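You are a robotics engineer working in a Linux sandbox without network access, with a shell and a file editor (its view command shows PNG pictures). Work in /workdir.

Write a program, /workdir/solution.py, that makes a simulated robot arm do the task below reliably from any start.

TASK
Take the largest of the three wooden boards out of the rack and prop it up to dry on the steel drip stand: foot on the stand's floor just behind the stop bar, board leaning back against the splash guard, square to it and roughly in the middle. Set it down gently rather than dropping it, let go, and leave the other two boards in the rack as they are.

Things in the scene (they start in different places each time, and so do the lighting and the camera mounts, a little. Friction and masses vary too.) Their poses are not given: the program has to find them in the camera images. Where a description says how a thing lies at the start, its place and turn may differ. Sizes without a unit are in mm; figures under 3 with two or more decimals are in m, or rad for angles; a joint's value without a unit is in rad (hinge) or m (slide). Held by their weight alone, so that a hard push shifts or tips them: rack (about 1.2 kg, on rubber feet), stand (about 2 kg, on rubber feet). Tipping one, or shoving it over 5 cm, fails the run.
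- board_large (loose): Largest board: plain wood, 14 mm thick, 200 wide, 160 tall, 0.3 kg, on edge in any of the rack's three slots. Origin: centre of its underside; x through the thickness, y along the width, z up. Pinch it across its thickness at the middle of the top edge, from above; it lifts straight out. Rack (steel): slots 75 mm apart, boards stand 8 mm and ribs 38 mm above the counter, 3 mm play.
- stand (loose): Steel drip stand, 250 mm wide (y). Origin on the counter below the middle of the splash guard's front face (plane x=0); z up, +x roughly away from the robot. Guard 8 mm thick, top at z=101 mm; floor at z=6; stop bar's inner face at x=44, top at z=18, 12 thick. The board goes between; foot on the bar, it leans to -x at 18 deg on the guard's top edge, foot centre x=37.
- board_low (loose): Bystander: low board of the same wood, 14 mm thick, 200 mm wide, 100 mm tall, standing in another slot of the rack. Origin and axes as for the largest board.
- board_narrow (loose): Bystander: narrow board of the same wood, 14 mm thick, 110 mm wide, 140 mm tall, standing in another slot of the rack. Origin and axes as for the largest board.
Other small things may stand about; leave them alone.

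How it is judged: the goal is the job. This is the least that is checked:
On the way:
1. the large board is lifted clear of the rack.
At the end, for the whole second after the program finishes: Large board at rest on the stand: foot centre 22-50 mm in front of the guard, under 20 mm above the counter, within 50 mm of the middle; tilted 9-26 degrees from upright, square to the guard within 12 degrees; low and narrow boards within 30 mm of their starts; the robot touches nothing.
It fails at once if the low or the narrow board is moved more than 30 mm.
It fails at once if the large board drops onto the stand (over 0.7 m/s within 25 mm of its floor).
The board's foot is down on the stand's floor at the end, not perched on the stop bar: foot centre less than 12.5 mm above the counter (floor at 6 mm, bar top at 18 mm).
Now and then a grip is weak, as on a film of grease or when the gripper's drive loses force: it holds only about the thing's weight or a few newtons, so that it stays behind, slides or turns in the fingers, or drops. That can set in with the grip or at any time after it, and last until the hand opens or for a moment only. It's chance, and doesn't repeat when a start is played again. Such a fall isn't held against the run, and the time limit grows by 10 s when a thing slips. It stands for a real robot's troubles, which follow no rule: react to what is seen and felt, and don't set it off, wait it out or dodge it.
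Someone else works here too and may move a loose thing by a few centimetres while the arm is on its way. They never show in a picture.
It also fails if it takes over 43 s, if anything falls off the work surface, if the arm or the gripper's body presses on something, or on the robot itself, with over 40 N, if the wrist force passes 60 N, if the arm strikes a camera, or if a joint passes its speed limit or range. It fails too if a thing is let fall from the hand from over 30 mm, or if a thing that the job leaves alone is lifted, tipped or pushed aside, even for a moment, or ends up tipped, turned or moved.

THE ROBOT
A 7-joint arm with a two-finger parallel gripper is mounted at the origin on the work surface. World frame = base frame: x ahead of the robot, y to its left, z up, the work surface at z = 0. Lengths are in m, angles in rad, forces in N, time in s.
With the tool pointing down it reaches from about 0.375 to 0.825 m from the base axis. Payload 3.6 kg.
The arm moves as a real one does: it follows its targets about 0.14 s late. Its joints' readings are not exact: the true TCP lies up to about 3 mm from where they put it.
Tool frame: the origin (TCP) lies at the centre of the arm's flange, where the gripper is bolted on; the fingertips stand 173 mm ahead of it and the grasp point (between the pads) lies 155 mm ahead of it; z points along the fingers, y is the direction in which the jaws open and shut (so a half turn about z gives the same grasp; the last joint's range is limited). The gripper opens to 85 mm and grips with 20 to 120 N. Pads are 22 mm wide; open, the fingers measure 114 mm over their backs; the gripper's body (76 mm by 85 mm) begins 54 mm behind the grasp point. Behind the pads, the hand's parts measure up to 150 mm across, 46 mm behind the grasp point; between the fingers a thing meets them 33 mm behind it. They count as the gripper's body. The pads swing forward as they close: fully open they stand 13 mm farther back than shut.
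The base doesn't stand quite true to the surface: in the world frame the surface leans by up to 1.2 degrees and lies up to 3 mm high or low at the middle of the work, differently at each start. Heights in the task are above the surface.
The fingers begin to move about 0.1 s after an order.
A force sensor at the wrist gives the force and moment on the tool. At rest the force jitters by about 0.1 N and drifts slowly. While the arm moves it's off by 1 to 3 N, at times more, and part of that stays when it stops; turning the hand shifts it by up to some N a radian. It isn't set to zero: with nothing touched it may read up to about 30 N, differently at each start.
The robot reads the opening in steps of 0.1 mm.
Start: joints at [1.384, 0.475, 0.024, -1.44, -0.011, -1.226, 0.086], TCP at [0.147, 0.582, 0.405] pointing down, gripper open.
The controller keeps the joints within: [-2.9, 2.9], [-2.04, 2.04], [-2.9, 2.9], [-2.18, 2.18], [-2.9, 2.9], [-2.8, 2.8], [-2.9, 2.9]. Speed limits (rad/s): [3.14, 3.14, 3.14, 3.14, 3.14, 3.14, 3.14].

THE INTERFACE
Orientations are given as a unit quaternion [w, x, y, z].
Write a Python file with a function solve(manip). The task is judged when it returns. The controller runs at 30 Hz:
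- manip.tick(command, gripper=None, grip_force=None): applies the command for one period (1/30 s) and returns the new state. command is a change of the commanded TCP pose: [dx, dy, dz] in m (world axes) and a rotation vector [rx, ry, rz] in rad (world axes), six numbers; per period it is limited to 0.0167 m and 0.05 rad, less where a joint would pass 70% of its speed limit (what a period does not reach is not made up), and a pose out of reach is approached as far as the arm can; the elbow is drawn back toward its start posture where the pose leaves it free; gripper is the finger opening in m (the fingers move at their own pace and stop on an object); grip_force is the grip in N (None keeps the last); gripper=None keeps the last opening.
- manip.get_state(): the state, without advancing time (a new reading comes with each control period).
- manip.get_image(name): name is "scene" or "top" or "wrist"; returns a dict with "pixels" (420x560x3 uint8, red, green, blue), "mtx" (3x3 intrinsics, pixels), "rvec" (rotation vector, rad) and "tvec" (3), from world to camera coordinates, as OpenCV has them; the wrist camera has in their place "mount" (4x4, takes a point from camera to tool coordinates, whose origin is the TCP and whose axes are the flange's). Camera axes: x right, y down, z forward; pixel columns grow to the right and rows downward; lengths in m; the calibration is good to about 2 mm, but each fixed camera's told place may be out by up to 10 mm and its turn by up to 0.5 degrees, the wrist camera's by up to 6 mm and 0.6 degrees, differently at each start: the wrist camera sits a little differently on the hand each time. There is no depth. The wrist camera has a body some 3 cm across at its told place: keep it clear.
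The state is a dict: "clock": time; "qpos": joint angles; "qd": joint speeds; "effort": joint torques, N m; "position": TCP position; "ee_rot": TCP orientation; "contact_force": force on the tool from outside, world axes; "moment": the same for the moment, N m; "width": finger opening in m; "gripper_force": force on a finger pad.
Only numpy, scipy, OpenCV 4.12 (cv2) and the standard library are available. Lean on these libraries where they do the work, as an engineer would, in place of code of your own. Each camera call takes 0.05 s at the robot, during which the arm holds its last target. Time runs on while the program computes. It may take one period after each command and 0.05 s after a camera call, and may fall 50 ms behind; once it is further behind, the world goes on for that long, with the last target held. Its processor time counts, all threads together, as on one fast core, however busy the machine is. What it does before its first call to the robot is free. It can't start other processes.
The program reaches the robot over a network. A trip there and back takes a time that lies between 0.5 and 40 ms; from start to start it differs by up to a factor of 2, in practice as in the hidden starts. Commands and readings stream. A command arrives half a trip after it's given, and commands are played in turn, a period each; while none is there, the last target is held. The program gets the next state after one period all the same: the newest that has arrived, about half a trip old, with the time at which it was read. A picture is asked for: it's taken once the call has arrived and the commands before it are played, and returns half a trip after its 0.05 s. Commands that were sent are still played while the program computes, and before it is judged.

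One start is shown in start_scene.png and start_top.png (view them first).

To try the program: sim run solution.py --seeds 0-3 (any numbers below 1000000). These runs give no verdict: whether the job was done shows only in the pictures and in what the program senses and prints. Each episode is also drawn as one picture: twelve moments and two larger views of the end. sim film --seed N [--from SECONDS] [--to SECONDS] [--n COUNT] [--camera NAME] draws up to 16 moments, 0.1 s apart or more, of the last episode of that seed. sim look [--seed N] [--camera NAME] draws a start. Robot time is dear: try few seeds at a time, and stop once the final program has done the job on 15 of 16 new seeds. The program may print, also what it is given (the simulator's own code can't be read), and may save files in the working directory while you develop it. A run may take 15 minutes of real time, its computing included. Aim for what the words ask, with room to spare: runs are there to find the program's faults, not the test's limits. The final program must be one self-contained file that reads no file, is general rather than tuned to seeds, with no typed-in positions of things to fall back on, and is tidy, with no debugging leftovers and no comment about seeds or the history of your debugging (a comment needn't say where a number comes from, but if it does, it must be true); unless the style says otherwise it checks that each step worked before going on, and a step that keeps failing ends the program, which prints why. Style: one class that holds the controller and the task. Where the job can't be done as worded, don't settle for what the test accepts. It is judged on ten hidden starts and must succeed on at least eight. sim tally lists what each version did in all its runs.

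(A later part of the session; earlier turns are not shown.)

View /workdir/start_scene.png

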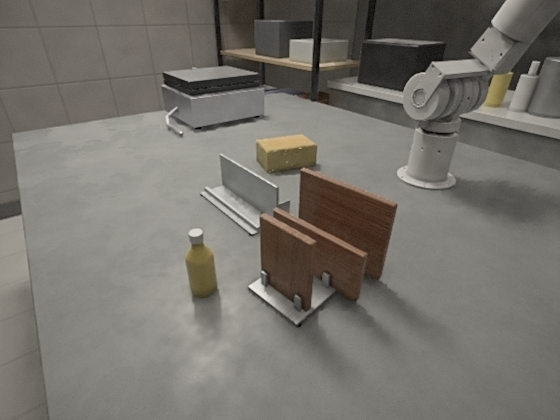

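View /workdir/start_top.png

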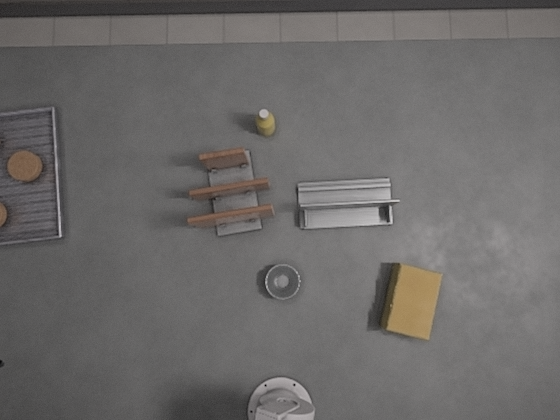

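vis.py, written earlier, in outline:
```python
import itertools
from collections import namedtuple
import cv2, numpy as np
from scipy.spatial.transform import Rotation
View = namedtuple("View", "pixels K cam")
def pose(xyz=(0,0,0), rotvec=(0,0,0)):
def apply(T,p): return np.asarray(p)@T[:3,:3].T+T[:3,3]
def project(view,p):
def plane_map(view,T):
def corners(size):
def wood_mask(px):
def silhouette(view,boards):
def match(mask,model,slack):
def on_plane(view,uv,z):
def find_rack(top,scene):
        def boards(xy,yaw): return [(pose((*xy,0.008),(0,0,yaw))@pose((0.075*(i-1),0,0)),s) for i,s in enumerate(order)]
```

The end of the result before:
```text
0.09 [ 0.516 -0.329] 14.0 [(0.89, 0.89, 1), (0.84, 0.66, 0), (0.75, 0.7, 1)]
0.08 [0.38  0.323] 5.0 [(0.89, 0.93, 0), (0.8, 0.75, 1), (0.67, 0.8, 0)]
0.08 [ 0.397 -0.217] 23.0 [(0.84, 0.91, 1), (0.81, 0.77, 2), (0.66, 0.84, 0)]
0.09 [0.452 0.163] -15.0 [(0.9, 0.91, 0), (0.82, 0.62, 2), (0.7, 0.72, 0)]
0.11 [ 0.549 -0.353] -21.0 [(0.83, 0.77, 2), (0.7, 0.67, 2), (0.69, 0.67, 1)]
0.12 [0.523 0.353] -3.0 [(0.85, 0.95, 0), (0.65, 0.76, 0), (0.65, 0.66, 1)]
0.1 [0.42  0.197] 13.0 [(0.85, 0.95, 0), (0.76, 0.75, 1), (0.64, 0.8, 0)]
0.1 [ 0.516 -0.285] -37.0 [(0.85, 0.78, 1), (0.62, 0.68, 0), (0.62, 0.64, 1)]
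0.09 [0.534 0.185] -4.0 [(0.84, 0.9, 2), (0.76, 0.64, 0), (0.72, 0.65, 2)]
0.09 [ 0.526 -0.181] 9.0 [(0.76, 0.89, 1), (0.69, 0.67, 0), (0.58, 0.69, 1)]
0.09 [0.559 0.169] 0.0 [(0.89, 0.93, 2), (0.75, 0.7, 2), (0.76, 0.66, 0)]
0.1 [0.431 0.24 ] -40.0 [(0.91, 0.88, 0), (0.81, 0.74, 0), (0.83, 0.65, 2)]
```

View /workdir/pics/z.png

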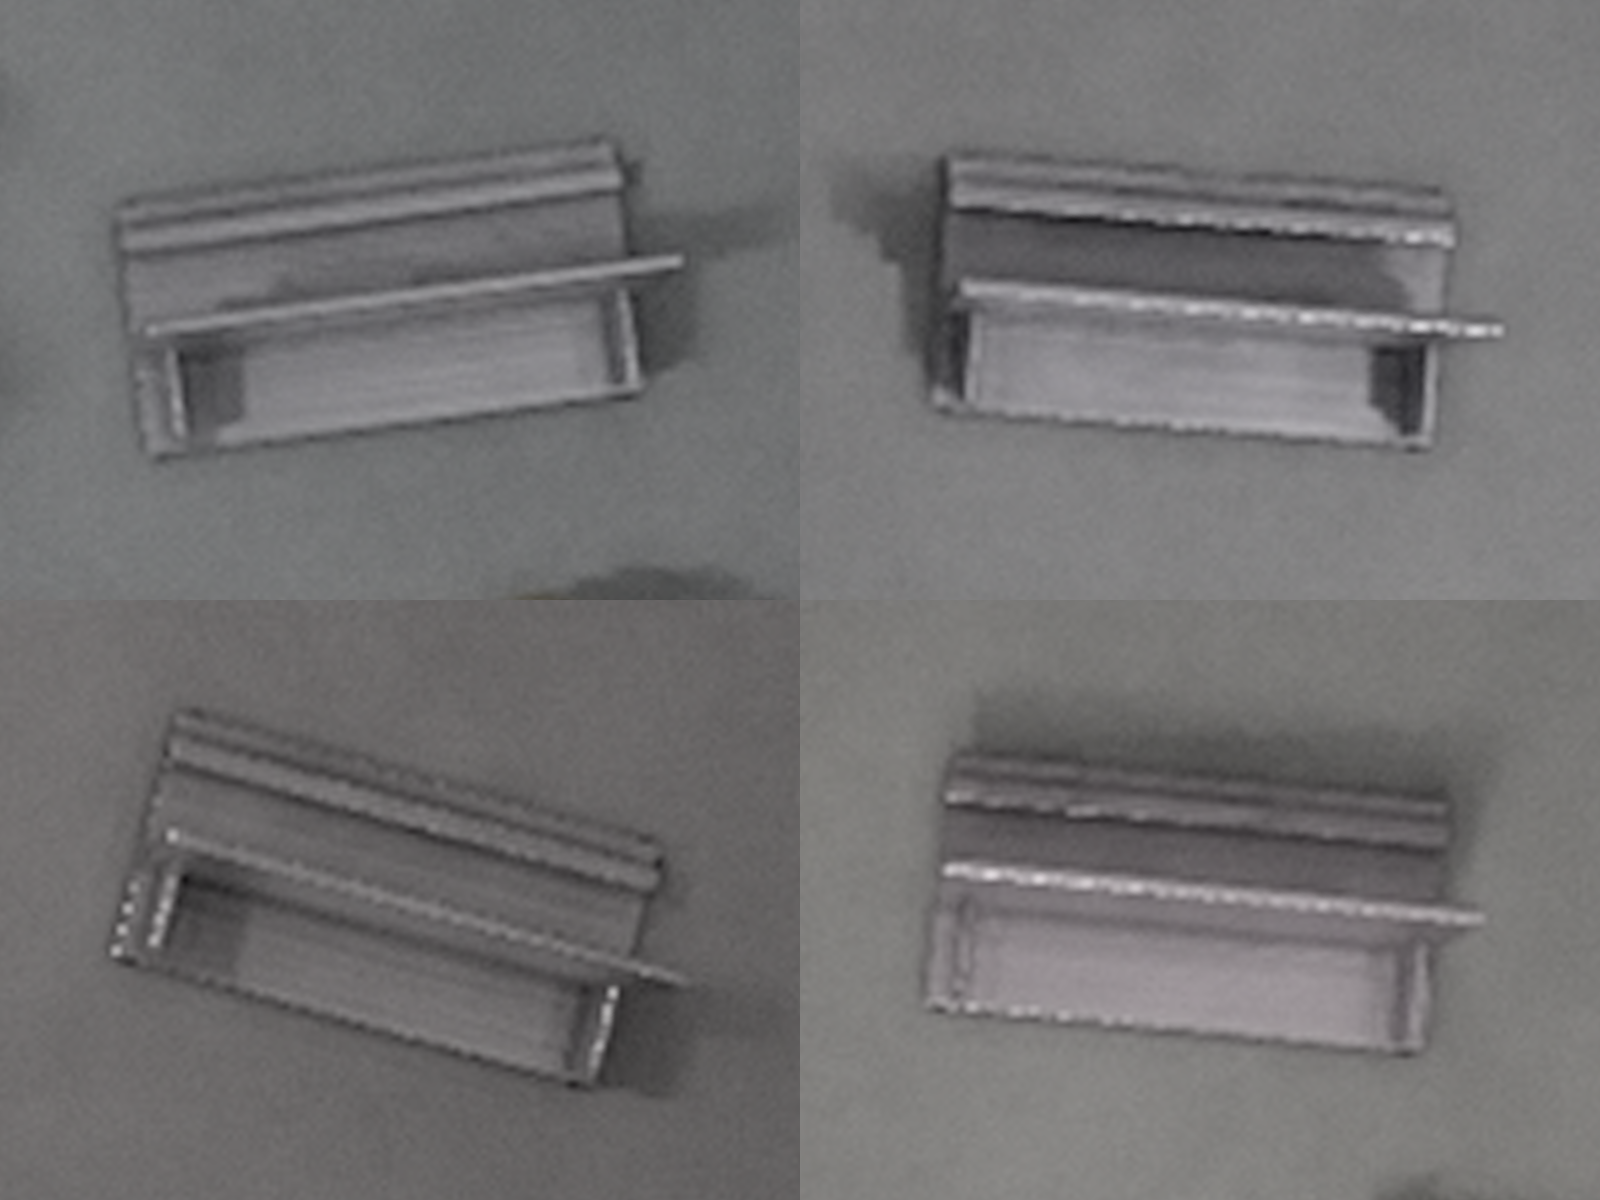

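```bash
cd /workdir; cat >> vis.py <<'E'
# (x0,x1,y0,y1,z)
STAND_EDGES=[(x,x,y,y+0.08,z) for x,z in ((0.070,0.006),(-0.055,0.006),(0.044,0.018),(0.056,0.018),(0,0.101),(-0.008,0.101)) for y in (-0.12,-0.04,0.04)]
STAND_EDGES+=[(x,x+0.056,y,y,0.006) for y in (-0.125,0.125) for x in (-0.052,0.010)]
def search_stand(view,guess,reach,step,yaws,hidden):
    gray=cv2.cvtColor(view.pixels,cv2.COLOR_RGB2GRAY).astype(np.float32)
    gray=np.log(gray+20)
    clear=(hidden==0).astype(np.float32)
    nx,ny=(int(r/step) for r in reach)
    mx,my=int(0.08/step),int(0.135/step)
    grid=np.array([[step,0,-(nx+mx)*step],[0,step,-(ny+my)*step],[0,0,1]])
    size=(2*(nx+mx)+1,2*(ny+my)+1)
    found=[]
    for yaw in yaws:
        T=guess@pose(rotvec=(0,0,yaw))
        maps={}
        score=0
        for x0,x1,y0,y1,z in STAND_EDGES:
            along_y=x0==x1
            if (z,along_y) not in maps:
                H=plane_map(view,T@pose((0,0,z)))@grid
                im,ok=(cv2.warpPerspective(a,H,size,flags=cv2.WARP_INVERSE_MAP|cv2.INTER_LINEAR,borderMode=b) for a,b in ((gray,cv2.BORDER_REPLICATE),(clear,cv2.BORDER_CONSTANT)))
                g=cv2.Sobel(im,-1,int(along_y),int(not along_y))*ok/8
                g=np.clip(g,-0.06,0.06)
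                n=round((x1-x0+y1-y0)/step)|1
                maps[z,along_y]=cv2.sqrt(np.abs(cv2.blur(g,(1,n) if along_y else (n,1)))/0.06)
            i,j=mx+round((x0+x1)/2/step),my+round((y0+y1)/2/step)
            score=score+maps[z,along_y][j:j+2*ny+1,i:i+2*nx+1]
        _,s,_,(i,j)=cv2.minMaxLoc(score)
        found.append((s/len(STAND_EDGES),T@pose(((i-nx)*step,(j-ny)*step,0))))
    return max(found,key=lambda f:f[0])
def draw_stand(im,view,T,s=1):
    for x0,x1,y0,y1,z in STAND_EDGES:
        a,b=((project(view,apply(T,[(x0,y0,z),(x1,y1,z)]))+.5)*s-.5).round().astype(int)
        cv2.line(im,tuple(a),tuple(b),(255,0,0) if z>0.1 else (0,255,0),1)
def yaw_of(T): return np.arctan2(T[1,0],T[0,0])
def find_stand(top):
    hid=cv2.dilate(wood_mask(top.pixels),np.ones((9,9),np.uint8))
    s,T=search_stand(top,pose((0.55,0,0)),(0.3,0.42),0.003,np.radians(np.arange(-40,41,2.5)),hid)
    return s,T
E
cat > t2.py <<'E'
from vis import *
import pickle,time
D=[pickle.load(open(f'data/p{k}.pkl','rb')) for k in range(12)]
out=[]
for d in D:
    top=fixed(d['top'])
    t=time.process_time();s,T=find_stand(top);t=time.process_time()-t
    hid=cv2.dilate(wood_mask(top.pixels),np.ones((9,9),np.uint8))
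    u,v=project(top,T[:3,3]).astype(int);hid[v-35:v+35,u-65:u+65]=1
    s2,T2=search_stand(top,pose((0.55,0,0)),(0.3,0.42),0.003,np.radians(np.arange(-40,41,2.5)),hid)
    print(round(t,2),round(s,2),round(s2,2),T[:2,3].round(3),np.degrees(yaw_of(T)).round(1))
    im=cv2.resize(top.pixels,None,fx=3,fy=3,interpolation=cv2.INTER_CUBIC);draw_stand(im,top,T,3)
    out.append(im[3*v-150:3*v+150,3*u-220:3*u+220])
cv2.imwrite('pics/z.png',np.vstack([np.hstack(out[i:i+3]) for i in range(0,12,3)])[...,::-1])
E
python3 t2.py
```

View /workdir/pics/z.png

```text
0.4 0.9 0.42 [0.545 0.225] -2.5
0.41 0.91 0.57 [ 0.443 -0.331] -15.0
0.33 0.91 0.42 [0.427 0.249] -12.5
0.34 0.9 0.46 [ 0.518 -0.243] 7.5
0.35 0.82 0.4 [0.631 0.221] -15.0
0.37 0.88 0.46 [ 0.478 -0.144] -12.5
0.32 0.93 0.46 [ 0.557 -0.232] -5.0
0.34 0.91 0.43 [0.51  0.154] 12.5
0.43 0.93 0.46 [ 0.462 -0.287] -5.0
0.37 0.92 0.43 [0.499 0.201] 15.0
0.36 0.87 0.46 [ 0.442 -0.321] 10.0
0.39 0.93 0.45 [ 0.475 -0.254] -12.5
```

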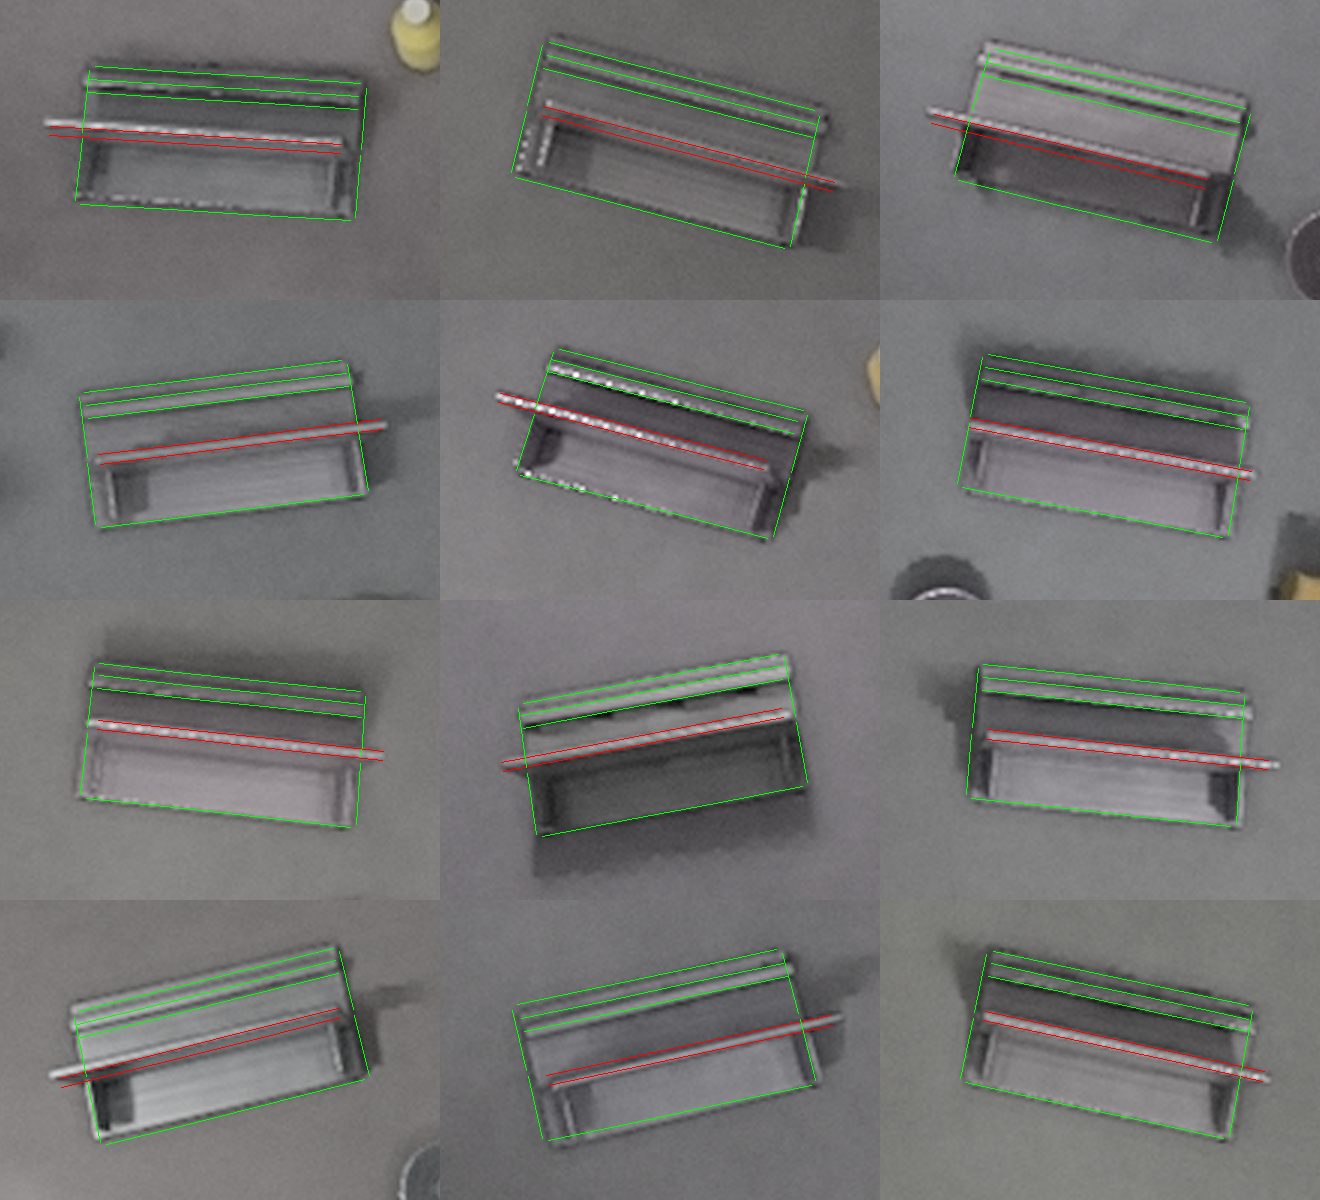

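```bash
cd /workdir; mkdir -p d2; cat vis.py > probe2.py; cat >> probe2.py <<'E'
import pickle,os
def solve(m):
    log={'im':[],'st':[]}
    def tcp(s):
        T=np.eye(4);T[:3,:3]=Rotation.from_quat(np.roll(s['ee_rot'],-1)).as_matrix();T[:3,3]=s['position'];return T
    def tick(d=np.zeros(6),g=None):
        s=m.tick(d,gripper=g);log['st'].append((s,cmd.copy()));return s
    def snap(tag):
        log['im'].append((tag,m.get_state(),{n:m.get_image(n) for n in('wrist','scene','top')}))
    cmd=tcp(m.get_state())
    snap('start'); im=log['im'][0][2]
    top=fixed(im['top']);r=find_rack(top,fixed(im['scene']))[0];B=r[3][r[4]][0];S=find_stand(top)[1]
    log['B']=B;log['S']=S
    DOWN=np.eye(4);DOWN[:3,:3]=[[0,1,0],[1,0,0],[0,0,-1]]
    def move(T,v=0.35,g=None):
        nonlocal cmd
        dp=T[:3,3]-cmd[:3,3];dr=Rotation.from_matrix(T[:3,:3]@cmd[:3,:3].T).as_rotvec()
        n=int(30*1.57*max(np.linalg.norm(dp)/v,np.linalg.norm(dr)/1.0,0.3))
        for k in np.diff((1-np.cos(np.linspace(0,np.pi,n+1)))/2):
            cmd=cmd.copy();cmd[:3,3]+=k*dp;cmd[:3,:3]=Rotation.from_rotvec(k*dr).as_matrix()@cmd[:3,:3]
            tick(np.r_[k*dp,k*dr],g)
        for _ in range(14): s=tick()
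        print((tcp(s)[:3,3]-T[:3,3]).round(4),s['qpos'].round(2),s['contact_force'].round(1),round(s['clock'],2))
    move(B@pose((0,0,0.43))@DOWN);snap('hover')
    move(B@pose((0,0,0.365))@DOWN,g=0.05);snap('low')
    move(B@pose((0,0,0.45))@DOWN,g=0.014)
    move(S@pose((0.08,0,0.45))@DOWN);snap('s1')
    move(S@pose((0.022,0,0.36))@DOWN);snap('s2')
    pickle.dump(log,open('d2/%d_%d.pkl'%(B[0,3]*1000,S[0,3]*1000),'wb'))
E
sim run probe2.py --seeds 1-4; cat > m4.py <<'E'
import pickle,cv2,numpy as np,glob
out=[]
for f in sorted(glob.glob('d2/*')):
    L=pickle.load(open(f,'rb'));out.append(np.hstack([i[2]['wrist']['pixels'] for i in L['im'][1:]]))
cv2.imwrite('pics/z.png',np.vstack(out)[...,::-1])
E
python3 m4.py
```

View /workdir/pics/z.png

```text
seed 1: ran (13.42 s, 0.27 s of it while the program computed)
  peaks (forces smoothed over 0.04 s; joint_speed as a share of its limit): {'wrist_N': 2.64, 'joint_speed': 0.4}
  printed:
    [ 0.0054 -0.0012  0.0027] [-0.38  0.53 -0.19 -1.28  0.1  -1.34 -2.38] [  2.6 -10.   -4.9] 5.36
    [ 0.0039 -0.0009  0.0042] [-0.41  0.56 -0.13 -1.4   0.08 -1.19 -2.36] [ 2.3 -9.7 -5.2] 6.54
    [ 0.0039 -0.0009  0.0028] [-0.45  0.49 -0.07 -1.27  0.04 -1.38 -2.33] [  2.7 -10.   -5.3] 7.72
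    [ 0.0037 -0.0007  0.0039] [ 0.35  0.57  0.09 -1.15 -0.05 -1.42 -1.08] [  2.1 -10.6  -5.2] 10.69
    [ 0.0046 -0.001   0.0036] [ 0.42  0.53  0.04 -1.46 -0.02 -1.14 -1.06] [  1.8 -10.7  -5.3] 11.87
seed 2: ran (11.06 s, 0.23 s of it while the program computed)
  peaks (forces smoothed over 0.04 s; joint_speed as a share of its limit): {'wrist_N': 1.82, 'joint_speed': 0.31}
  printed:
    [-0.0006 -0.0009  0.0024] [ 0.87  0.27 -0.09 -1.65  0.02 -1.21 -0.88] [ -0.5  -4.  -17.1] 2.48
    [-0.0005 -0.0007  0.0034] [ 0.86  0.33 -0.08 -1.75  0.03 -1.06 -0.89] [ -0.3  -4.4 -16.9] 3.65
    [-0.0005 -0.0008  0.0015] [ 0.85  0.26 -0.07 -1.62  0.02 -1.26 -0.88] [ -0.   -3.9 -17. ] 4.82
    [0.0033 0.0022 0.0011] [-0.42  0.55 -0.16 -1.23  0.09 -1.38 -1.9 ] [ -0.3  -4.2 -17.2] 8.35
    [-0.0005 -0.0008  0.0029] [-0.45  0.49 -0.15 -1.55  0.08 -1.11 -1.93] [ -0.6  -4.5 -16.7] 9.52
seed 3: ran (12.17 s, 0.28 s of it while the program computed)
  peaks (forces smoothed over 0.04 s; joint_speed as a share of its limit): {'wrist_N': 2.12, 'joint_speed': 0.46}; upsets: ['stand was moved 25 mm at 8.9 s']
  printed:
    [0.0012 0.0001 0.0006] [-0.02  0.27 -0.47 -1.7   0.13 -1.19 -2.5 ] [5.3 0.1 0.5] 4.68
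    [-0.0001 -0.0002 -0.0005] [-0.12  0.31 -0.36 -1.82  0.13 -1.03 -2.5 ] [ 5.5 -0.2  0.2] 5.83
    [-0.0006 -0.0002 -0.0001] [-0.17  0.21 -0.28 -1.7   0.06 -1.24 -2.44] [ 5.   0.2 -0. ] 6.97
    [-0.0004 -0.0005  0.0006] [ 0.49  0.36  0.03 -1.5  -0.02 -1.28 -0.83] [ 5.8 -0.2  0.4] 9.51
    [ 0.0012 -0.0016 -0.0002] [ 0.59  0.35 -0.   -1.76 -0.   -1.03 -0.76] [ 5.4 -0.2 -0. ] 10.66
seed 4: ran (10.81 s, 0.23 s of it while the program computed)
  peaks (forces smoothed over 0.04 s; joint_speed as a share of its limit): {'wrist_N': 2.1, 'joint_speed': 0.28}
  printed:
    [0.0024 0.     0.0027] [ 0.66  0.53  0.   -1.27 -0.   -1.34 -0.84] [-13.5  -1.2  -3.8] 2.9
    [ 0.0038 -0.0018  0.003 ] [ 0.66  0.56  0.01 -1.37 -0.   -1.2  -0.84] [-13.6  -1.4  -4.4] 4.08
    [ 0.0037 -0.0016  0.0013] [ 0.64  0.51  0.04 -1.24 -0.02 -1.39 -0.83] [-13.6  -1.3  -4.2] 5.28
    [ 0.004  -0.0013  0.0024] [-0.14  0.44 -0.1  -1.39  0.05 -1.32 -1.59] [-13.7  -0.8  -4.4] 8.04
    [ 0.0039 -0.0015  0.0027] [-0.12  0.4  -0.11 -1.69  0.05 -1.05 -1.6 ] [-13.5  -1.1  -3.9] 9.23
seed 1 drawn, picture: /workdir/pics/film_16_1.png
seed 2 drawn, picture: /workdir/pics/film_16_2.png
seed 3 drawn, picture: /workdir/pics/film_16_3.png
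seed 4 drawn, picture: /workdir/pics/film_16_4.png
4 run
```

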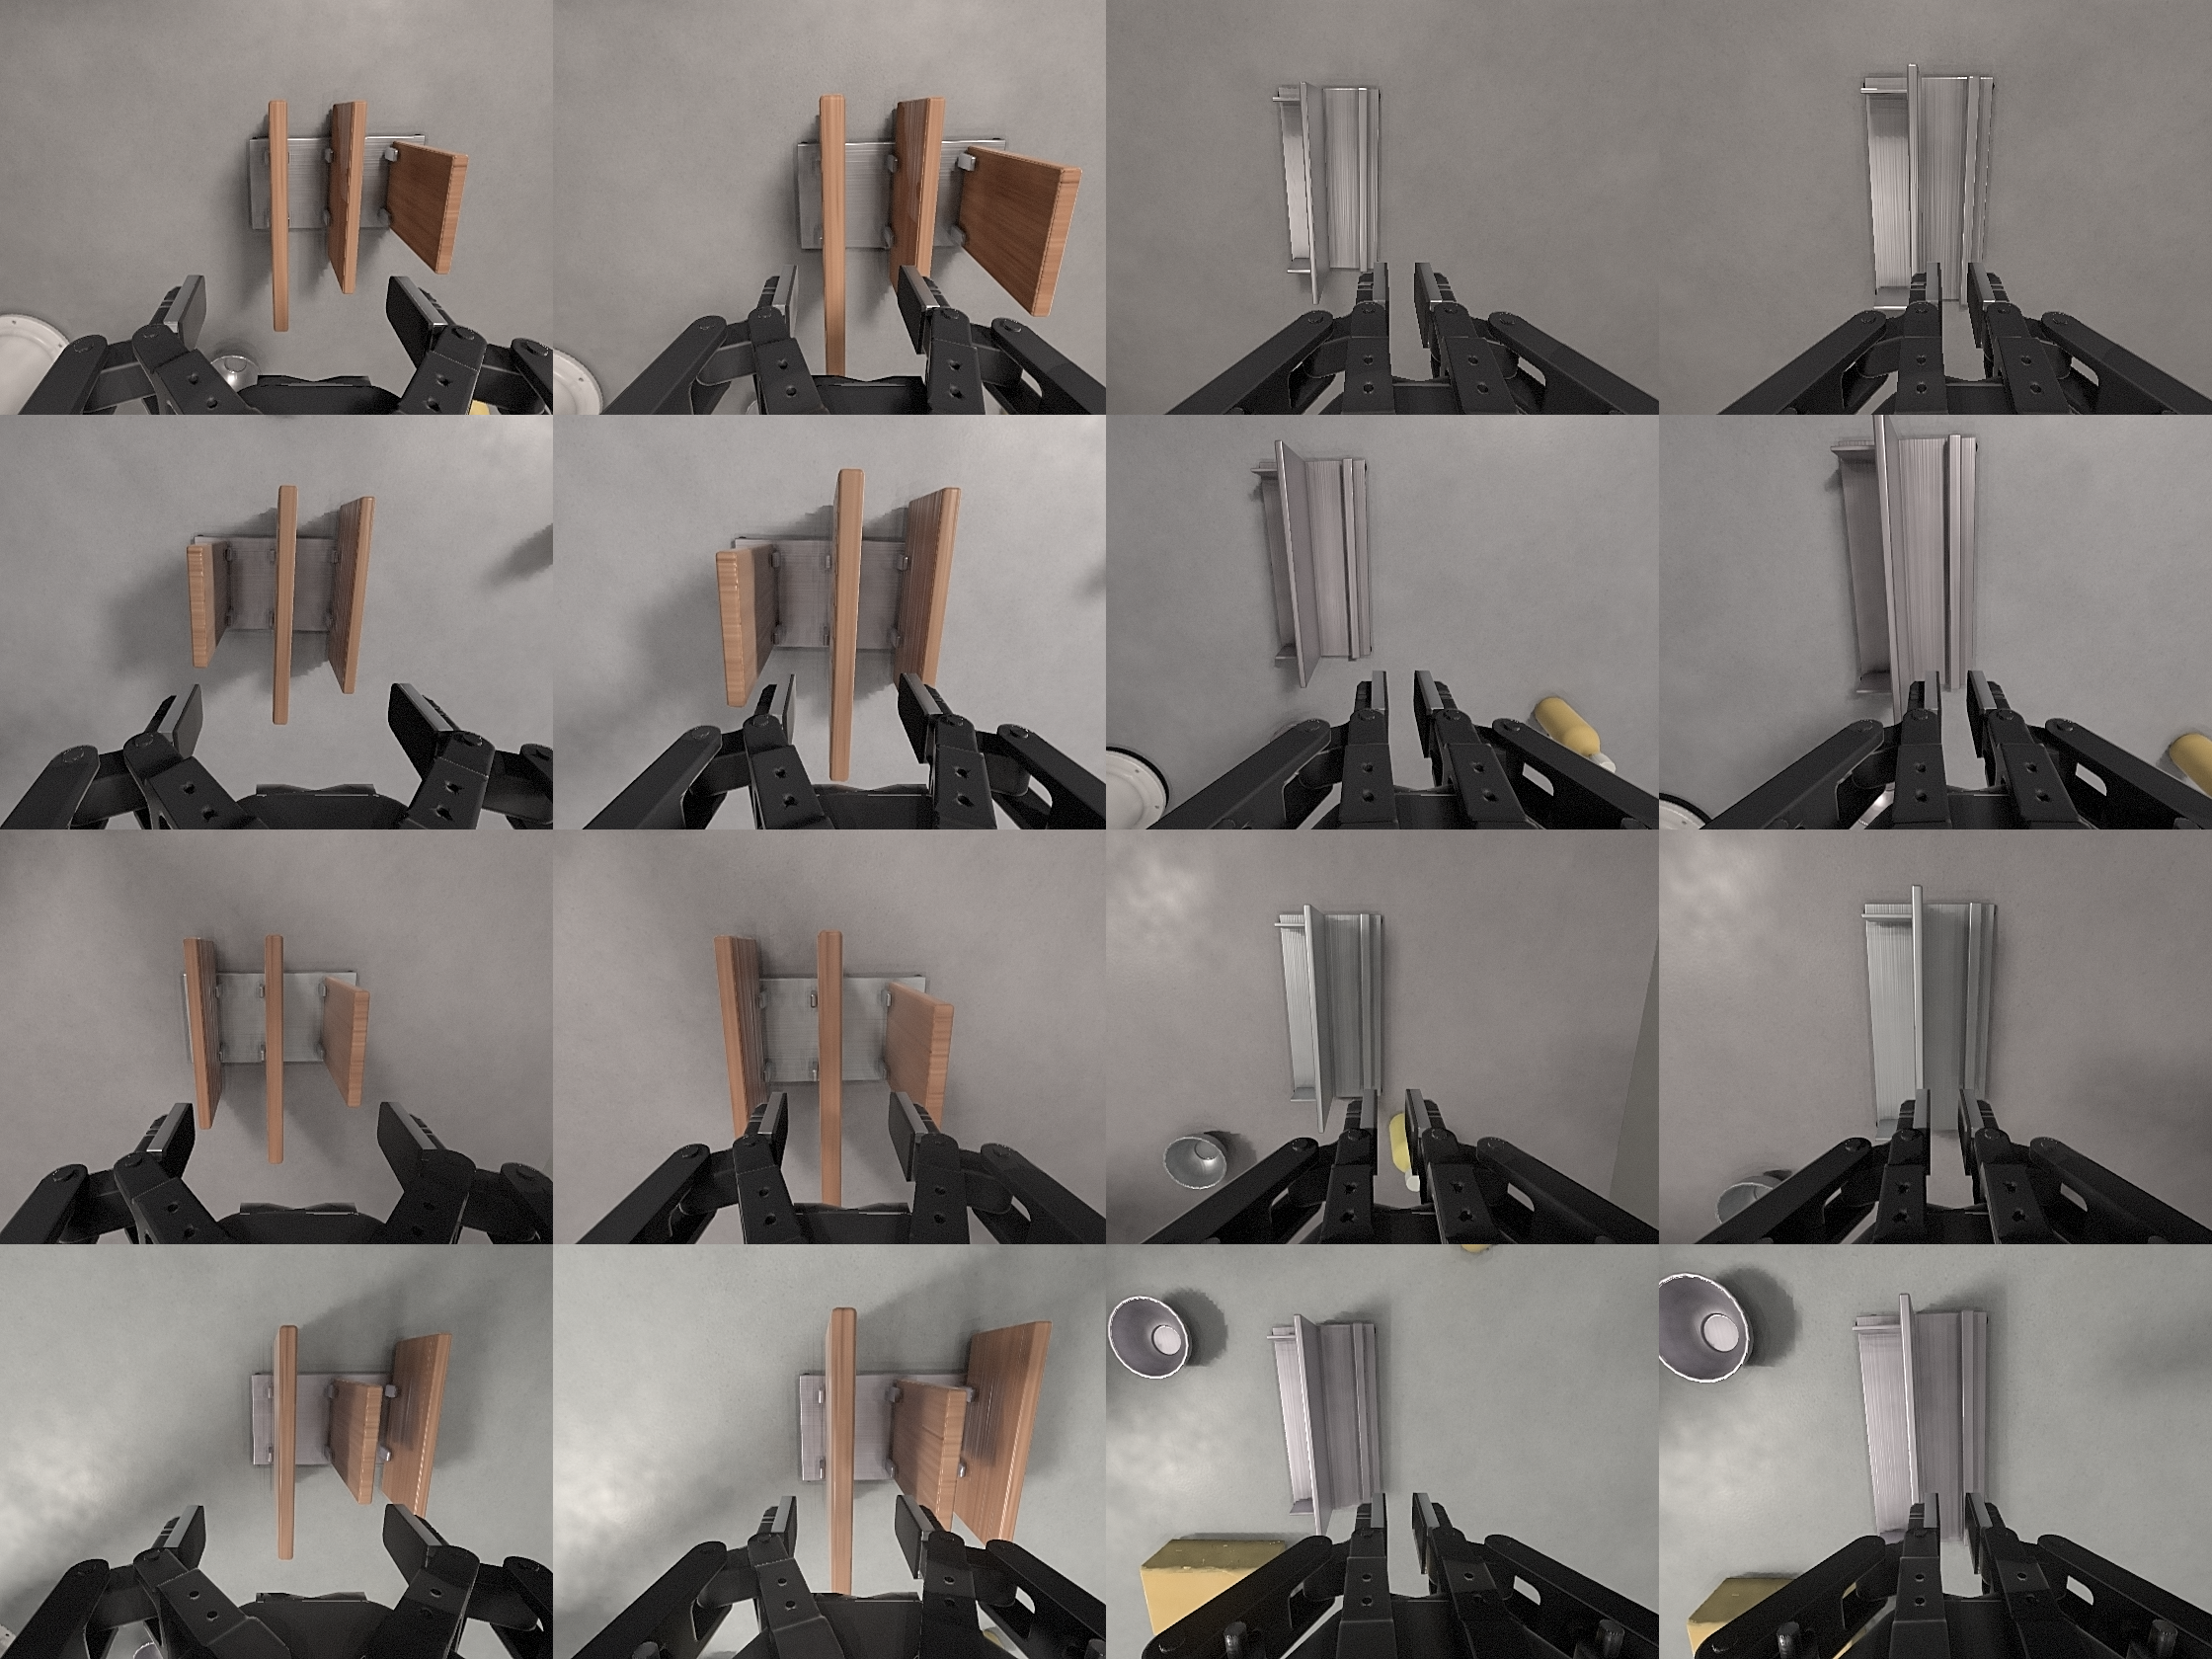

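```bash
cd /workdir; cat > m5.py <<'E'
from vis import *
import pickle,glob
np.set_printoptions(precision=2,suppress=True,linewidth=200)
D=[pickle.load(open(f'data/p{k}.pkl','rb')) for k in range(12)]
out=[]
for d in D:
    w=d['wrist'];v=View(w['pixels'],w['mtx'],np.linalg.inv(w['mount']))
    im=cv2.resize(w['pixels'][250:370,130:450],None,fx=2,fy=2,interpolation=cv2.INTER_CUBIC)
    im=(255*(im/255.)**.7).astype(np.uint8)
    for s in(-1,1):
      for p in project(v,[(0.011,s*.0427,.160),(-0.011,s*.0427,.160),(0.011,s*.0427,.1225)]):
        cv2.circle(im,tuple(((p-(130,250))*2+.5).astype(int)),2,(255,0,0),-1)
    out.append(im)
cv2.imwrite('pics/z.png',np.vstack([np.hstack(out[i:i+3]) for i in range(0,12,3)])[...,::-1])
L=pickle.load(open(sorted(glob.glob('d2/*'))[0],'rb'))
for s,c in L['st'][20:130]:
    R=Rotation.from_quat(np.roll(s['ee_rot'],-1))
    print(round(s['clock'],2),(s['position']-c[:3,3])*1000,np.degrees((R*Rotation.from_matrix(c[:3,:3]).inv()).as_rotvec()),s['contact_force'],s['moment'],round(s['width']*1000,1))
E
python3 m5.py
```

View /workdir/pics/z.png

```text
1.15 [-36.55  39.87  -2.69] [ 0.1  -0.29 -2.33] [ -0.92  -4.79 -15.57] [ 0.11  0.26 -0.06] 85.5
1.18 [-37.2   40.79  -2.74] [ 0.1  -0.29 -2.4 ] [ -1.66  -5.05 -17.71] [ 0.11  0.27 -0.06] 85.5
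1.22 [-37.7   41.53  -2.78] [ 0.11 -0.29 -2.46] [ -1.53  -5.1  -16.81] [ 0.11  0.27 -0.07] 85.5
1.25 [-38.04  42.09  -2.8 ] [ 0.11 -0.29 -2.5 ] [ -0.71  -4.58 -17.72] [ 0.1   0.27 -0.06] 85.5
1.28 [-38.23  42.47  -2.8 ] [ 0.12 -0.3  -2.54] [ -0.45  -5.78 -17.06] [ 0.1   0.26 -0.07] 85.5
1.32 [-38.26  42.66  -2.78] [ 0.12 -0.3  -2.56] [ -1.15  -5.65 -17.51] [ 0.09  0.27 -0.07] 85.5
1.35 [-38.13  42.66  -2.73] [ 0.12 -0.3  -2.57] [ -1.58  -4.47 -18.33] [ 0.09  0.26 -0.07] 85.5
1.38 [-37.84  42.48  -2.67] [ 0.13 -0.31 -2.56] [ -0.34  -4.88 -18.5 ] [ 0.08  0.26 -0.06] 85.5
1.42 [-37.41  42.12  -2.59] [ 0.13 -0.31 -2.54] [  0.59  -5.32 -19.42] [ 0.08  0.27 -0.08] 85.5
1.45 [-36.8   41.59  -2.49] [ 0.14 -0.32 -2.51] [ -0.24  -3.89 -18.33] [ 0.07  0.26 -0.06] 85.5
1.48 [-36.04  40.92  -2.36] [ 0.17 -0.33 -2.47] [  0.57  -4.55 -18.5 ] [ 0.07  0.26 -0.07] 85.5
1.52 [-35.08  40.07  -2.22] [ 0.2  -0.35 -2.41] [  0.81  -3.73 -17.98] [ 0.06  0.26 -0.06] 85.5
1.55 [-33.91  39.03  -2.06] [ 0.24 -0.38 -2.35] [  0.06  -3.68 -17.77] [ 0.06  0.26 -0.06] 85.5
1.58 [-32.55  37.7   -1.86] [ 0.26 -0.39 -2.29] [ -0.45  -2.91 -16.99] [ 0.06  0.25 -0.07] 85.5
1.62 [-30.98  36.07  -1.67] [ 0.26 -0.4  -2.24] [  0.48  -4.14 -17.78] [ 0.06  0.26 -0.06] 85.5
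1.65 [-29.15  34.15  -1.45] [ 0.26 -0.4  -2.19] [ -0.48  -4.08 -17.05] [ 0.05  0.25 -0.06] 85.5
1.68 [-27.03  31.92  -1.22] [ 0.26 -0.4  -2.16] [ -0.21  -4.55 -17.66] [ 0.05  0.25 -0.06] 85.5
1.72 [-24.62  29.36  -0.97] [ 0.26 -0.41 -2.15] [ -0.02  -4.82 -18.14] [ 0.04  0.26 -0.06] 85.5
1.75 [-22.    26.47  -0.68] [ 0.24 -0.44 -2.15] [  0.65  -5.26 -17.36] [ 0.03  0.19 -0.07] 85.5
1.78 [-19.81  23.7   -0.35] [ 0.2  -0.45 -2.09] [  0.47  -4.52 -17.57] [-0.    0.21 -0.06] 85.5
1.82 [-17.96  21.33  -0.1 ] [ 0.19 -0.44 -1.93] [  0.88  -4.05 -17.55] [-0.01  0.22 -0.06] 85.5
1.85 [-16.34  19.26  -0.01] [ 0.18 -0.4  -1.71] [  0.56  -4.6  -17.28] [-0.    0.22 -0.06] 85.5
1.88 [-14.74  17.19  -0.02] [ 0.17 -0.37 -1.47] [ -0.06  -4.15 -16.23] [ 0.05  0.25 -0.06] 85.5
1.92 [-12.74  14.57   0.02] [ 0.15 -0.34 -1.28] [ -1.01  -4.52 -15.84] [ 0.04  0.24 -0.06] 85.5
1.95 [-10.54  11.63   0.05] [ 0.1  -0.32 -1.12] [ -0.98  -4.63 -16.97] [-0.    0.23 -0.06] 85.5
1.98 [-8.37  8.76  0.11] [ 0.06 -0.29 -0.94] [ -0.53  -4.13 -17.15] [ 0.01  0.24 -0.06] 85.5
2.02 [-6.18  5.91  0.18] [ 0.03 -0.26 -0.75] [ -0.75  -3.98 -16.99] [ 0.01  0.23 -0.06] 85.5
2.05 [-4.19  3.33  0.25] [ 0.01 -0.23 -0.58] [  0.4   -5.06 -16.88] [ 0.    0.23 -0.06] 85.5
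2.08 [-2.7   1.41  0.43] [-0.01 -0.2  -0.45] [  0.09  -4.76 -17.24] [-0.    0.25 -0.06] 85.5
2.12 [-1.64  0.19  0.73] [ 0.   -0.2  -0.34] [ -0.07  -4.31 -17.3 ] [ 0.    0.23 -0.06] 85.5
2.15 [-0.98 -0.53  1.03] [ 0.03 -0.2  -0.25] [ -0.38  -4.58 -17.19] [ 0.03  0.24 -0.06] 85.5
2.18 [-0.55 -1.01  1.31] [ 0.04 -0.2  -0.2 ] [ -0.01  -3.76 -16.85] [ 0.03  0.26 -0.06] 85.5
2.22 [-0.28 -1.33  1.56] [ 0.06 -0.21 -0.16] [ -0.39  -4.02 -16.93] [ 0.03  0.25 -0.06] 85.5
2.25 [-0.12 -1.53  1.76] [ 0.07 -0.22 -0.14] [ -0.77  -4.25 -16.86] [ 0.03  0.26 -0.06] 85.5
2.28 [-0.02 -1.69  1.95] [ 0.08 -0.23 -0.13] [ -0.25  -4.18 -16.79] [ 0.04  0.25 -0.06] 85.5
2.32 [ 0.01 -1.74  2.09] [ 0.09 -0.24 -0.12] [ -0.48  -4.34 -16.76] [ 0.03  0.24 -0.06] 85.5
2.35 [-0.07 -1.64  2.19] [ 0.11 -0.24 -0.1 ] [ -0.45  -3.81 -16.85] [ 0.03  0.26 -0.06] 85.5
2.38 [-0.18 -1.47  2.26] [ 0.12 -0.23 -0.07] [ -0.67  -4.03 -16.97] [ 0.04  0.26 -0.06] 85.5
2.42 [-0.3  -1.3   2.32] [ 0.13 -0.23 -0.04] [ -0.76  -3.93 -16.89] [ 0.04  0.26 -0.06] 85.5
2.45 [-0.43 -1.12  2.37] [ 0.14 -0.23 -0.01] [ -0.38  -4.08 -16.93] [ 0.04  0.26 -0.06] 85.5
2.48 [-0.56 -0.94  2.4 ] [ 0.15 -0.22  0.02] [ -0.49  -4.03 -17.05] [ 0.04  0.26 -0.07] 85.5
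2.75 [-1.78  0.62  3.38] [ 0.2  -0.2   0.23] [ -0.09  -3.88 -17.09] [ 0.04  0.26 -0.06] 85.5
2.78 [-1.96  0.82  5.79] [ 0.2  -0.2   0.26] [ -0.22  -4.02 -17.22] [ 0.04  0.26 -0.06] 85.5
2.82 [-2.13  1.04  9.65] [ 0.2  -0.2   0.29] [ -0.36  -4.39 -17.07] [ 0.03  0.26 -0.06] 85.5
2.85 [-2.31  1.27 14.79] [ 0.2  -0.2   0.32] [ -0.61  -4.07 -16.77] [ 0.03  0.27 -0.06] 84.9
2.88 [-2.27  1.46 20.93] [ 0.24 -0.23  0.33] [ -1.17  -3.51 -16.18] [ 0.05  0.31 -0.06] 80.9
2.92 [-1.84  1.29 26.94] [ 0.4  -0.4   0.29] [ -0.28  -3.71 -15.84] [ 0.04  0.25 -0.07] 76.5
2.95 [-1.47  1.05 31.84] [ 0.53 -0.55  0.24] [ -0.33  -4.52 -14.98] [ 0.03  0.25 -0.06] 72.1
2.98 [-1.23  0.84 35.  ] [ 0.56 -0.62  0.2 ] [ -0.07  -3.97 -15.94] [ 0.05  0.25 -0.07] 67.5
3.02 [-1.08  0.59 36.69] [ 0.53 -0.62  0.17] [ -0.18  -4.47 -16.52] [ 0.03  0.26 -0.07] 62.6
3.05 [-0.96  0.42 37.  ] [ 0.49 -0.62  0.17] [ -0.29  -5.06 -16.16] [ 0.04  0.26 -0.06] 57.8
3.08 [-0.83  0.32 35.84] [ 0.44 -0.62  0.18] [ -0.13  -3.89 -16.78] [ 0.03  0.27 -0.06] 52.9
3.12 [-0.71  0.25 33.21] [ 0.4  -0.62  0.18] [ -0.01  -3.8  -16.97] [ 0.03  0.26 -0.06] 50.2
3.15 [-0.65  0.24 29.21] [ 0.39 -0.6   0.18] [  0.38  -4.36 -16.68] [ 0.03  0.26 -0.07] 50.1
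3.18 [-0.62  0.21 24.08] [ 0.37 -0.58  0.17] [ -0.04  -4.43 -17.27] [ 0.04  0.26 -0.07] 50.0
3.22 [-0.59  0.14 18.87] [ 0.35 -0.56  0.16] [ -0.42  -4.99 -17.98] [ 0.04  0.26 -0.06] 50.0
3.25 [-0.56  0.04 14.66] [ 0.33 -0.54  0.15] [ -0.64  -4.34 -17.72] [ 0.04  0.27 -0.06] 50.0
3.28 [-0.56 -0.06 11.47] [ 0.32 -0.52  0.14] [ -0.06  -4.24 -18.11] [ 0.03  0.27 -0.06] 50.0
3.32 [-0.58 -0.11  9.16] [ 0.31 -0.49  0.13] [ -0.18  -4.52 -17.28] [ 0.03  0.26 -0.06] 50.0
3.35 [-0.58 -0.17  7.56] [ 0.3  -0.47  0.12] [  0.13  -4.52 -16.94] [ 0.04  0.27 -0.06] 50.0
3.38 [-0.56 -0.25  6.45] [ 0.29 -0.45  0.11] [ -0.3   -4.23 -16.96] [ 0.03  0.26 -0.06] 50.0
3.42 [-0.53 -0.32  5.67] [ 0.28 -0.44  0.1 ] [ -0.15  -4.13 -17.16] [ 0.03  0.26 -0.06] 50.0
3.45 [-0.51 -0.39  5.1 ] [ 0.27 -0.42  0.09] [ -0.54  -4.04 -17.05] [ 0.03  0.27 -0.06] 50.0
3.48 [-0.5  -0.46  4.65] [ 0.26 -0.4   0.08] [ -0.25  -3.91 -16.88] [ 0.03  0.26 -0.07] 50.0
3.52 [-0.48 -0.52  4.3 ] [ 0.25 -0.38  0.07] [  0.15  -3.89 -16.77] [ 0.04  0.26 -0.06] 50.0
3.55 [-0.48 -0.57  4.02] [ 0.24 -0.36  0.07] [ -0.1   -4.27 -16.76] [ 0.04  0.25 -0.07] 50.0
3.58 [-0.47 -0.62  3.79] [ 0.22 -0.35  0.06] [ -0.34  -4.32 -16.89] [ 0.03  0.26 -0.07] 50.0
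3.62 [-0.46 -0.66  3.59] [ 0.21 -0.33  0.06] [ -0.37  -4.24 -16.59] [ 0.04  0.26 -0.07] 50.0
3.65 [-0.46 -0.69  3.43] [ 0.21 -0.31  0.06] [ -0.28  -4.39 -16.88] [ 0.03  0.25 -0.07] 50.0
3.92 [-0.47 -0.8   1.71] [ 0.17 -0.25  0.04] [ -0.55  -4.12 -16.75] [ 0.03  0.26 -0.07] 50.0
3.95 [-0.47 -0.81 -1.46] [ 0.17 -0.25  0.03] [ -0.29  -4.07 -16.55] [ 0.04  0.26 -0.06] 50.0
3.98 [-0.47 -0.81 -6.52] [ 0.17 -0.25  0.03] [ -0.31  -4.08 -16.54] [ 0.04  0.26 -0.06] 50.0
4.02 [ -0.48  -0.8  -13.25] [ 0.17 -0.24  0.02] [  0.36  -3.29 -17.23] [ 0.1   0.2  -0.07] 49.4
4.05 [ -0.88  -1.11 -21.26] [ 0.02 -0.08  0.01] [  0.53  -4.64 -18.12] [ 0.04  0.26 -0.06] 45.4
4.08 [ -1.34  -1.48 -29.06] [-0.19  0.16 -0.01] [ -0.2   -4.85 -19.32] [ 0.03  0.27 -0.06] 40.5
4.12 [ -1.56  -1.7  -35.02] [-0.33  0.35 -0.04] [ -1.04  -4.84 -18.25] [ 0.01  0.27 -0.06] 35.5
4.15 [ -1.52  -1.74 -39.11] [-0.36  0.42 -0.07] [ -1.42  -3.99 -18.11] [ 0.03  0.27 -0.07] 30.5
4.18 [ -1.27  -1.58 -41.43] [-0.34  0.4  -0.08] [ -2.04  -3.71 -17.51] [ 0.03  0.25 -0.06] 25.5
4.22 [ -1.01  -1.32 -41.83] [-0.28  0.34 -0.07] [ -0.13  -3.85 -17.71] [ 0.04  0.26 -0.07] 20.5
4.25 [ -0.73  -1.02 -40.26] [-0.21  0.27 -0.07] [  0.08  -3.89 -17.23] [ 0.04  0.26 -0.06] 15.5
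4.28 [ -0.46  -0.7  -36.77] [-0.11  0.17 -0.06] [  0.52  -3.36 -16.68] [ 0.04  0.26 -0.06] 14.2
4.32 [ -0.37  -0.5  -31.5 ] [-0.07  0.12 -0.04] [  0.    -3.87 -16.16] [ 0.04  0.25 -0.06] 14.0
4.35 [ -0.43  -0.33 -24.75] [-0.04  0.09 -0.02] [ -0.88  -3.98 -16.67] [ 0.03  0.26 -0.06] 14.0
4.38 [ -0.45  -0.24 -17.9 ] [-0.    0.06 -0.01] [ -1.24  -3.98 -16.06] [ 0.05  0.27 -0.06] 14.0
4.42 [ -0.43  -0.29 -12.35] [ 0.02  0.03 -0.01] [ -1.15  -4.53 -15.82] [ 0.04  0.26 -0.06] 14.0
4.45 [-0.44 -0.36 -8.28] [ 0.03  0.01 -0.01] [ -0.25  -3.43 -15.85] [ 0.04  0.26 -0.06] 14.0
4.48 [-0.5  -0.44 -5.46] [ 0.02  0.01 -0.01] [ -0.87  -3.75 -15.78] [ 0.04  0.26 -0.07] 14.0
4.52 [-0.53 -0.51 -3.53] [ 0.02  0.   -0.  ] [ -0.91  -4.02 -15.87] [ 0.03  0.25 -0.06] 14.0
4.55 [-0.56 -0.57 -2.2 ] [ 0.01 -0.   -0.  ] [ -0.31  -3.96 -16.65] [ 0.04  0.26 -0.06] 14.0
4.58 [-0.57 -0.62 -1.25] [ 0.01 -0.02  0.  ] [ -0.42  -3.94 -16.44] [ 0.03  0.26 -0.06] 14.0
4.62 [-0.57 -0.65 -0.56] [ 0.02 -0.03  0.  ] [ -0.14  -4.31 -16.44] [ 0.04  0.26 -0.06] 14.0
4.65 [-0.57 -0.69 -0.02] [ 0.02 -0.05  0.01] [ -0.08  -4.35 -16.78] [ 0.04  0.26 -0.07] 14.0
4.68 [-0.56 -0.71  0.41] [ 0.04 -0.07  0.01] [ -0.38  -4.34 -16.68] [ 0.04  0.26 -0.07] 14.0
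4.72 [-0.55 -0.73  0.77] [ 0.05 -0.09  0.01] [  0.01  -4.33 -16.64] [ 0.03  0.26 -0.06] 14.0
4.75 [-0.55 -0.75  1.06] [ 0.06 -0.11  0.01] [ -0.28  -4.04 -16.94] [ 0.04  0.26 -0.06] 14.0
4.78 [-0.54 -0.76  1.32] [ 0.07 -0.13  0.01] [ -0.09  -4.01 -16.97] [ 0.03  0.26 -0.06] 14.0
4.82 [-0.54 -0.78  1.53] [ 0.09 -0.14  0.01] [ -0.01  -3.88 -17.02] [ 0.04  0.26 -0.06] 14.0
4.85 [-0.58 -0.59  1.72] [ 0.1  -0.16  0.02] [  0.    -3.99 -17.19] [ 0.04  0.27 -0.07] 14.0
4.88 [-0.69 -0.01  1.89] [ 0.11 -0.17  0.04] [ -0.04  -4.18 -16.86] [ 0.05  0.27 -0.06] 14.0
4.92 [-0.89  0.94  2.03] [ 0.12 -0.18  0.07] [ -0.1   -4.15 -17.02] [ 0.04  0.27 -0.06] 14.0
4.95 [-1.16  2.23  2.16] [ 0.13 -0.19  0.1 ] [ -0.41  -3.85 -17.16] [ 0.04  0.27 -0.06] 14.0
4.98 [-1.43  3.78  2.36] [ 0.14 -0.21  0.13] [ -0.37  -4.11 -17.73] [ 0.04  0.27 -0.06] 14.0
5.02 [-1.7   5.53  2.67] [ 0.16 -0.23  0.17] [ -0.48  -3.66 -17.49] [ 0.04  0.26 -0.07] 14.0
5.05 [-1.98  7.51  3.09] [ 0.2  -0.26  0.25] [ -0.73  -3.84 -17.2 ] [ 0.04  0.26 -0.06] 14.0
5.08 [-2.27  9.71  3.65] [ 0.24 -0.3   0.35] [ -0.22  -3.95 -17.67] [ 0.05  0.27 -0.06] 14.0
5.12 [-2.65 11.93  4.14] [ 0.28 -0.33  0.46] [ -0.29  -3.85 -16.9 ] [ 0.09  0.26 -0.06] 14.0
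5.15 [-3.15 13.8   4.25] [ 0.26 -0.32  0.54] [ -1.12  -4.1  -16.98] [ 0.06  0.29 -0.06] 14.0
5.18 [-3.51 15.43  4.17] [ 0.24 -0.33  0.6 ] [ -0.42  -3.97 -17.54] [ 0.06  0.27 -0.06] 14.0
5.22 [-3.81 16.96  4.06] [ 0.21 -0.33  0.64] [ -0.55  -3.9  -17.78] [ 0.06  0.26 -0.06] 14.0
5.25 [-4.11 18.46  3.93] [ 0.18 -0.34  0.68] [ -0.02  -3.36 -16.85] [ 0.06  0.27 -0.06] 14.0
```

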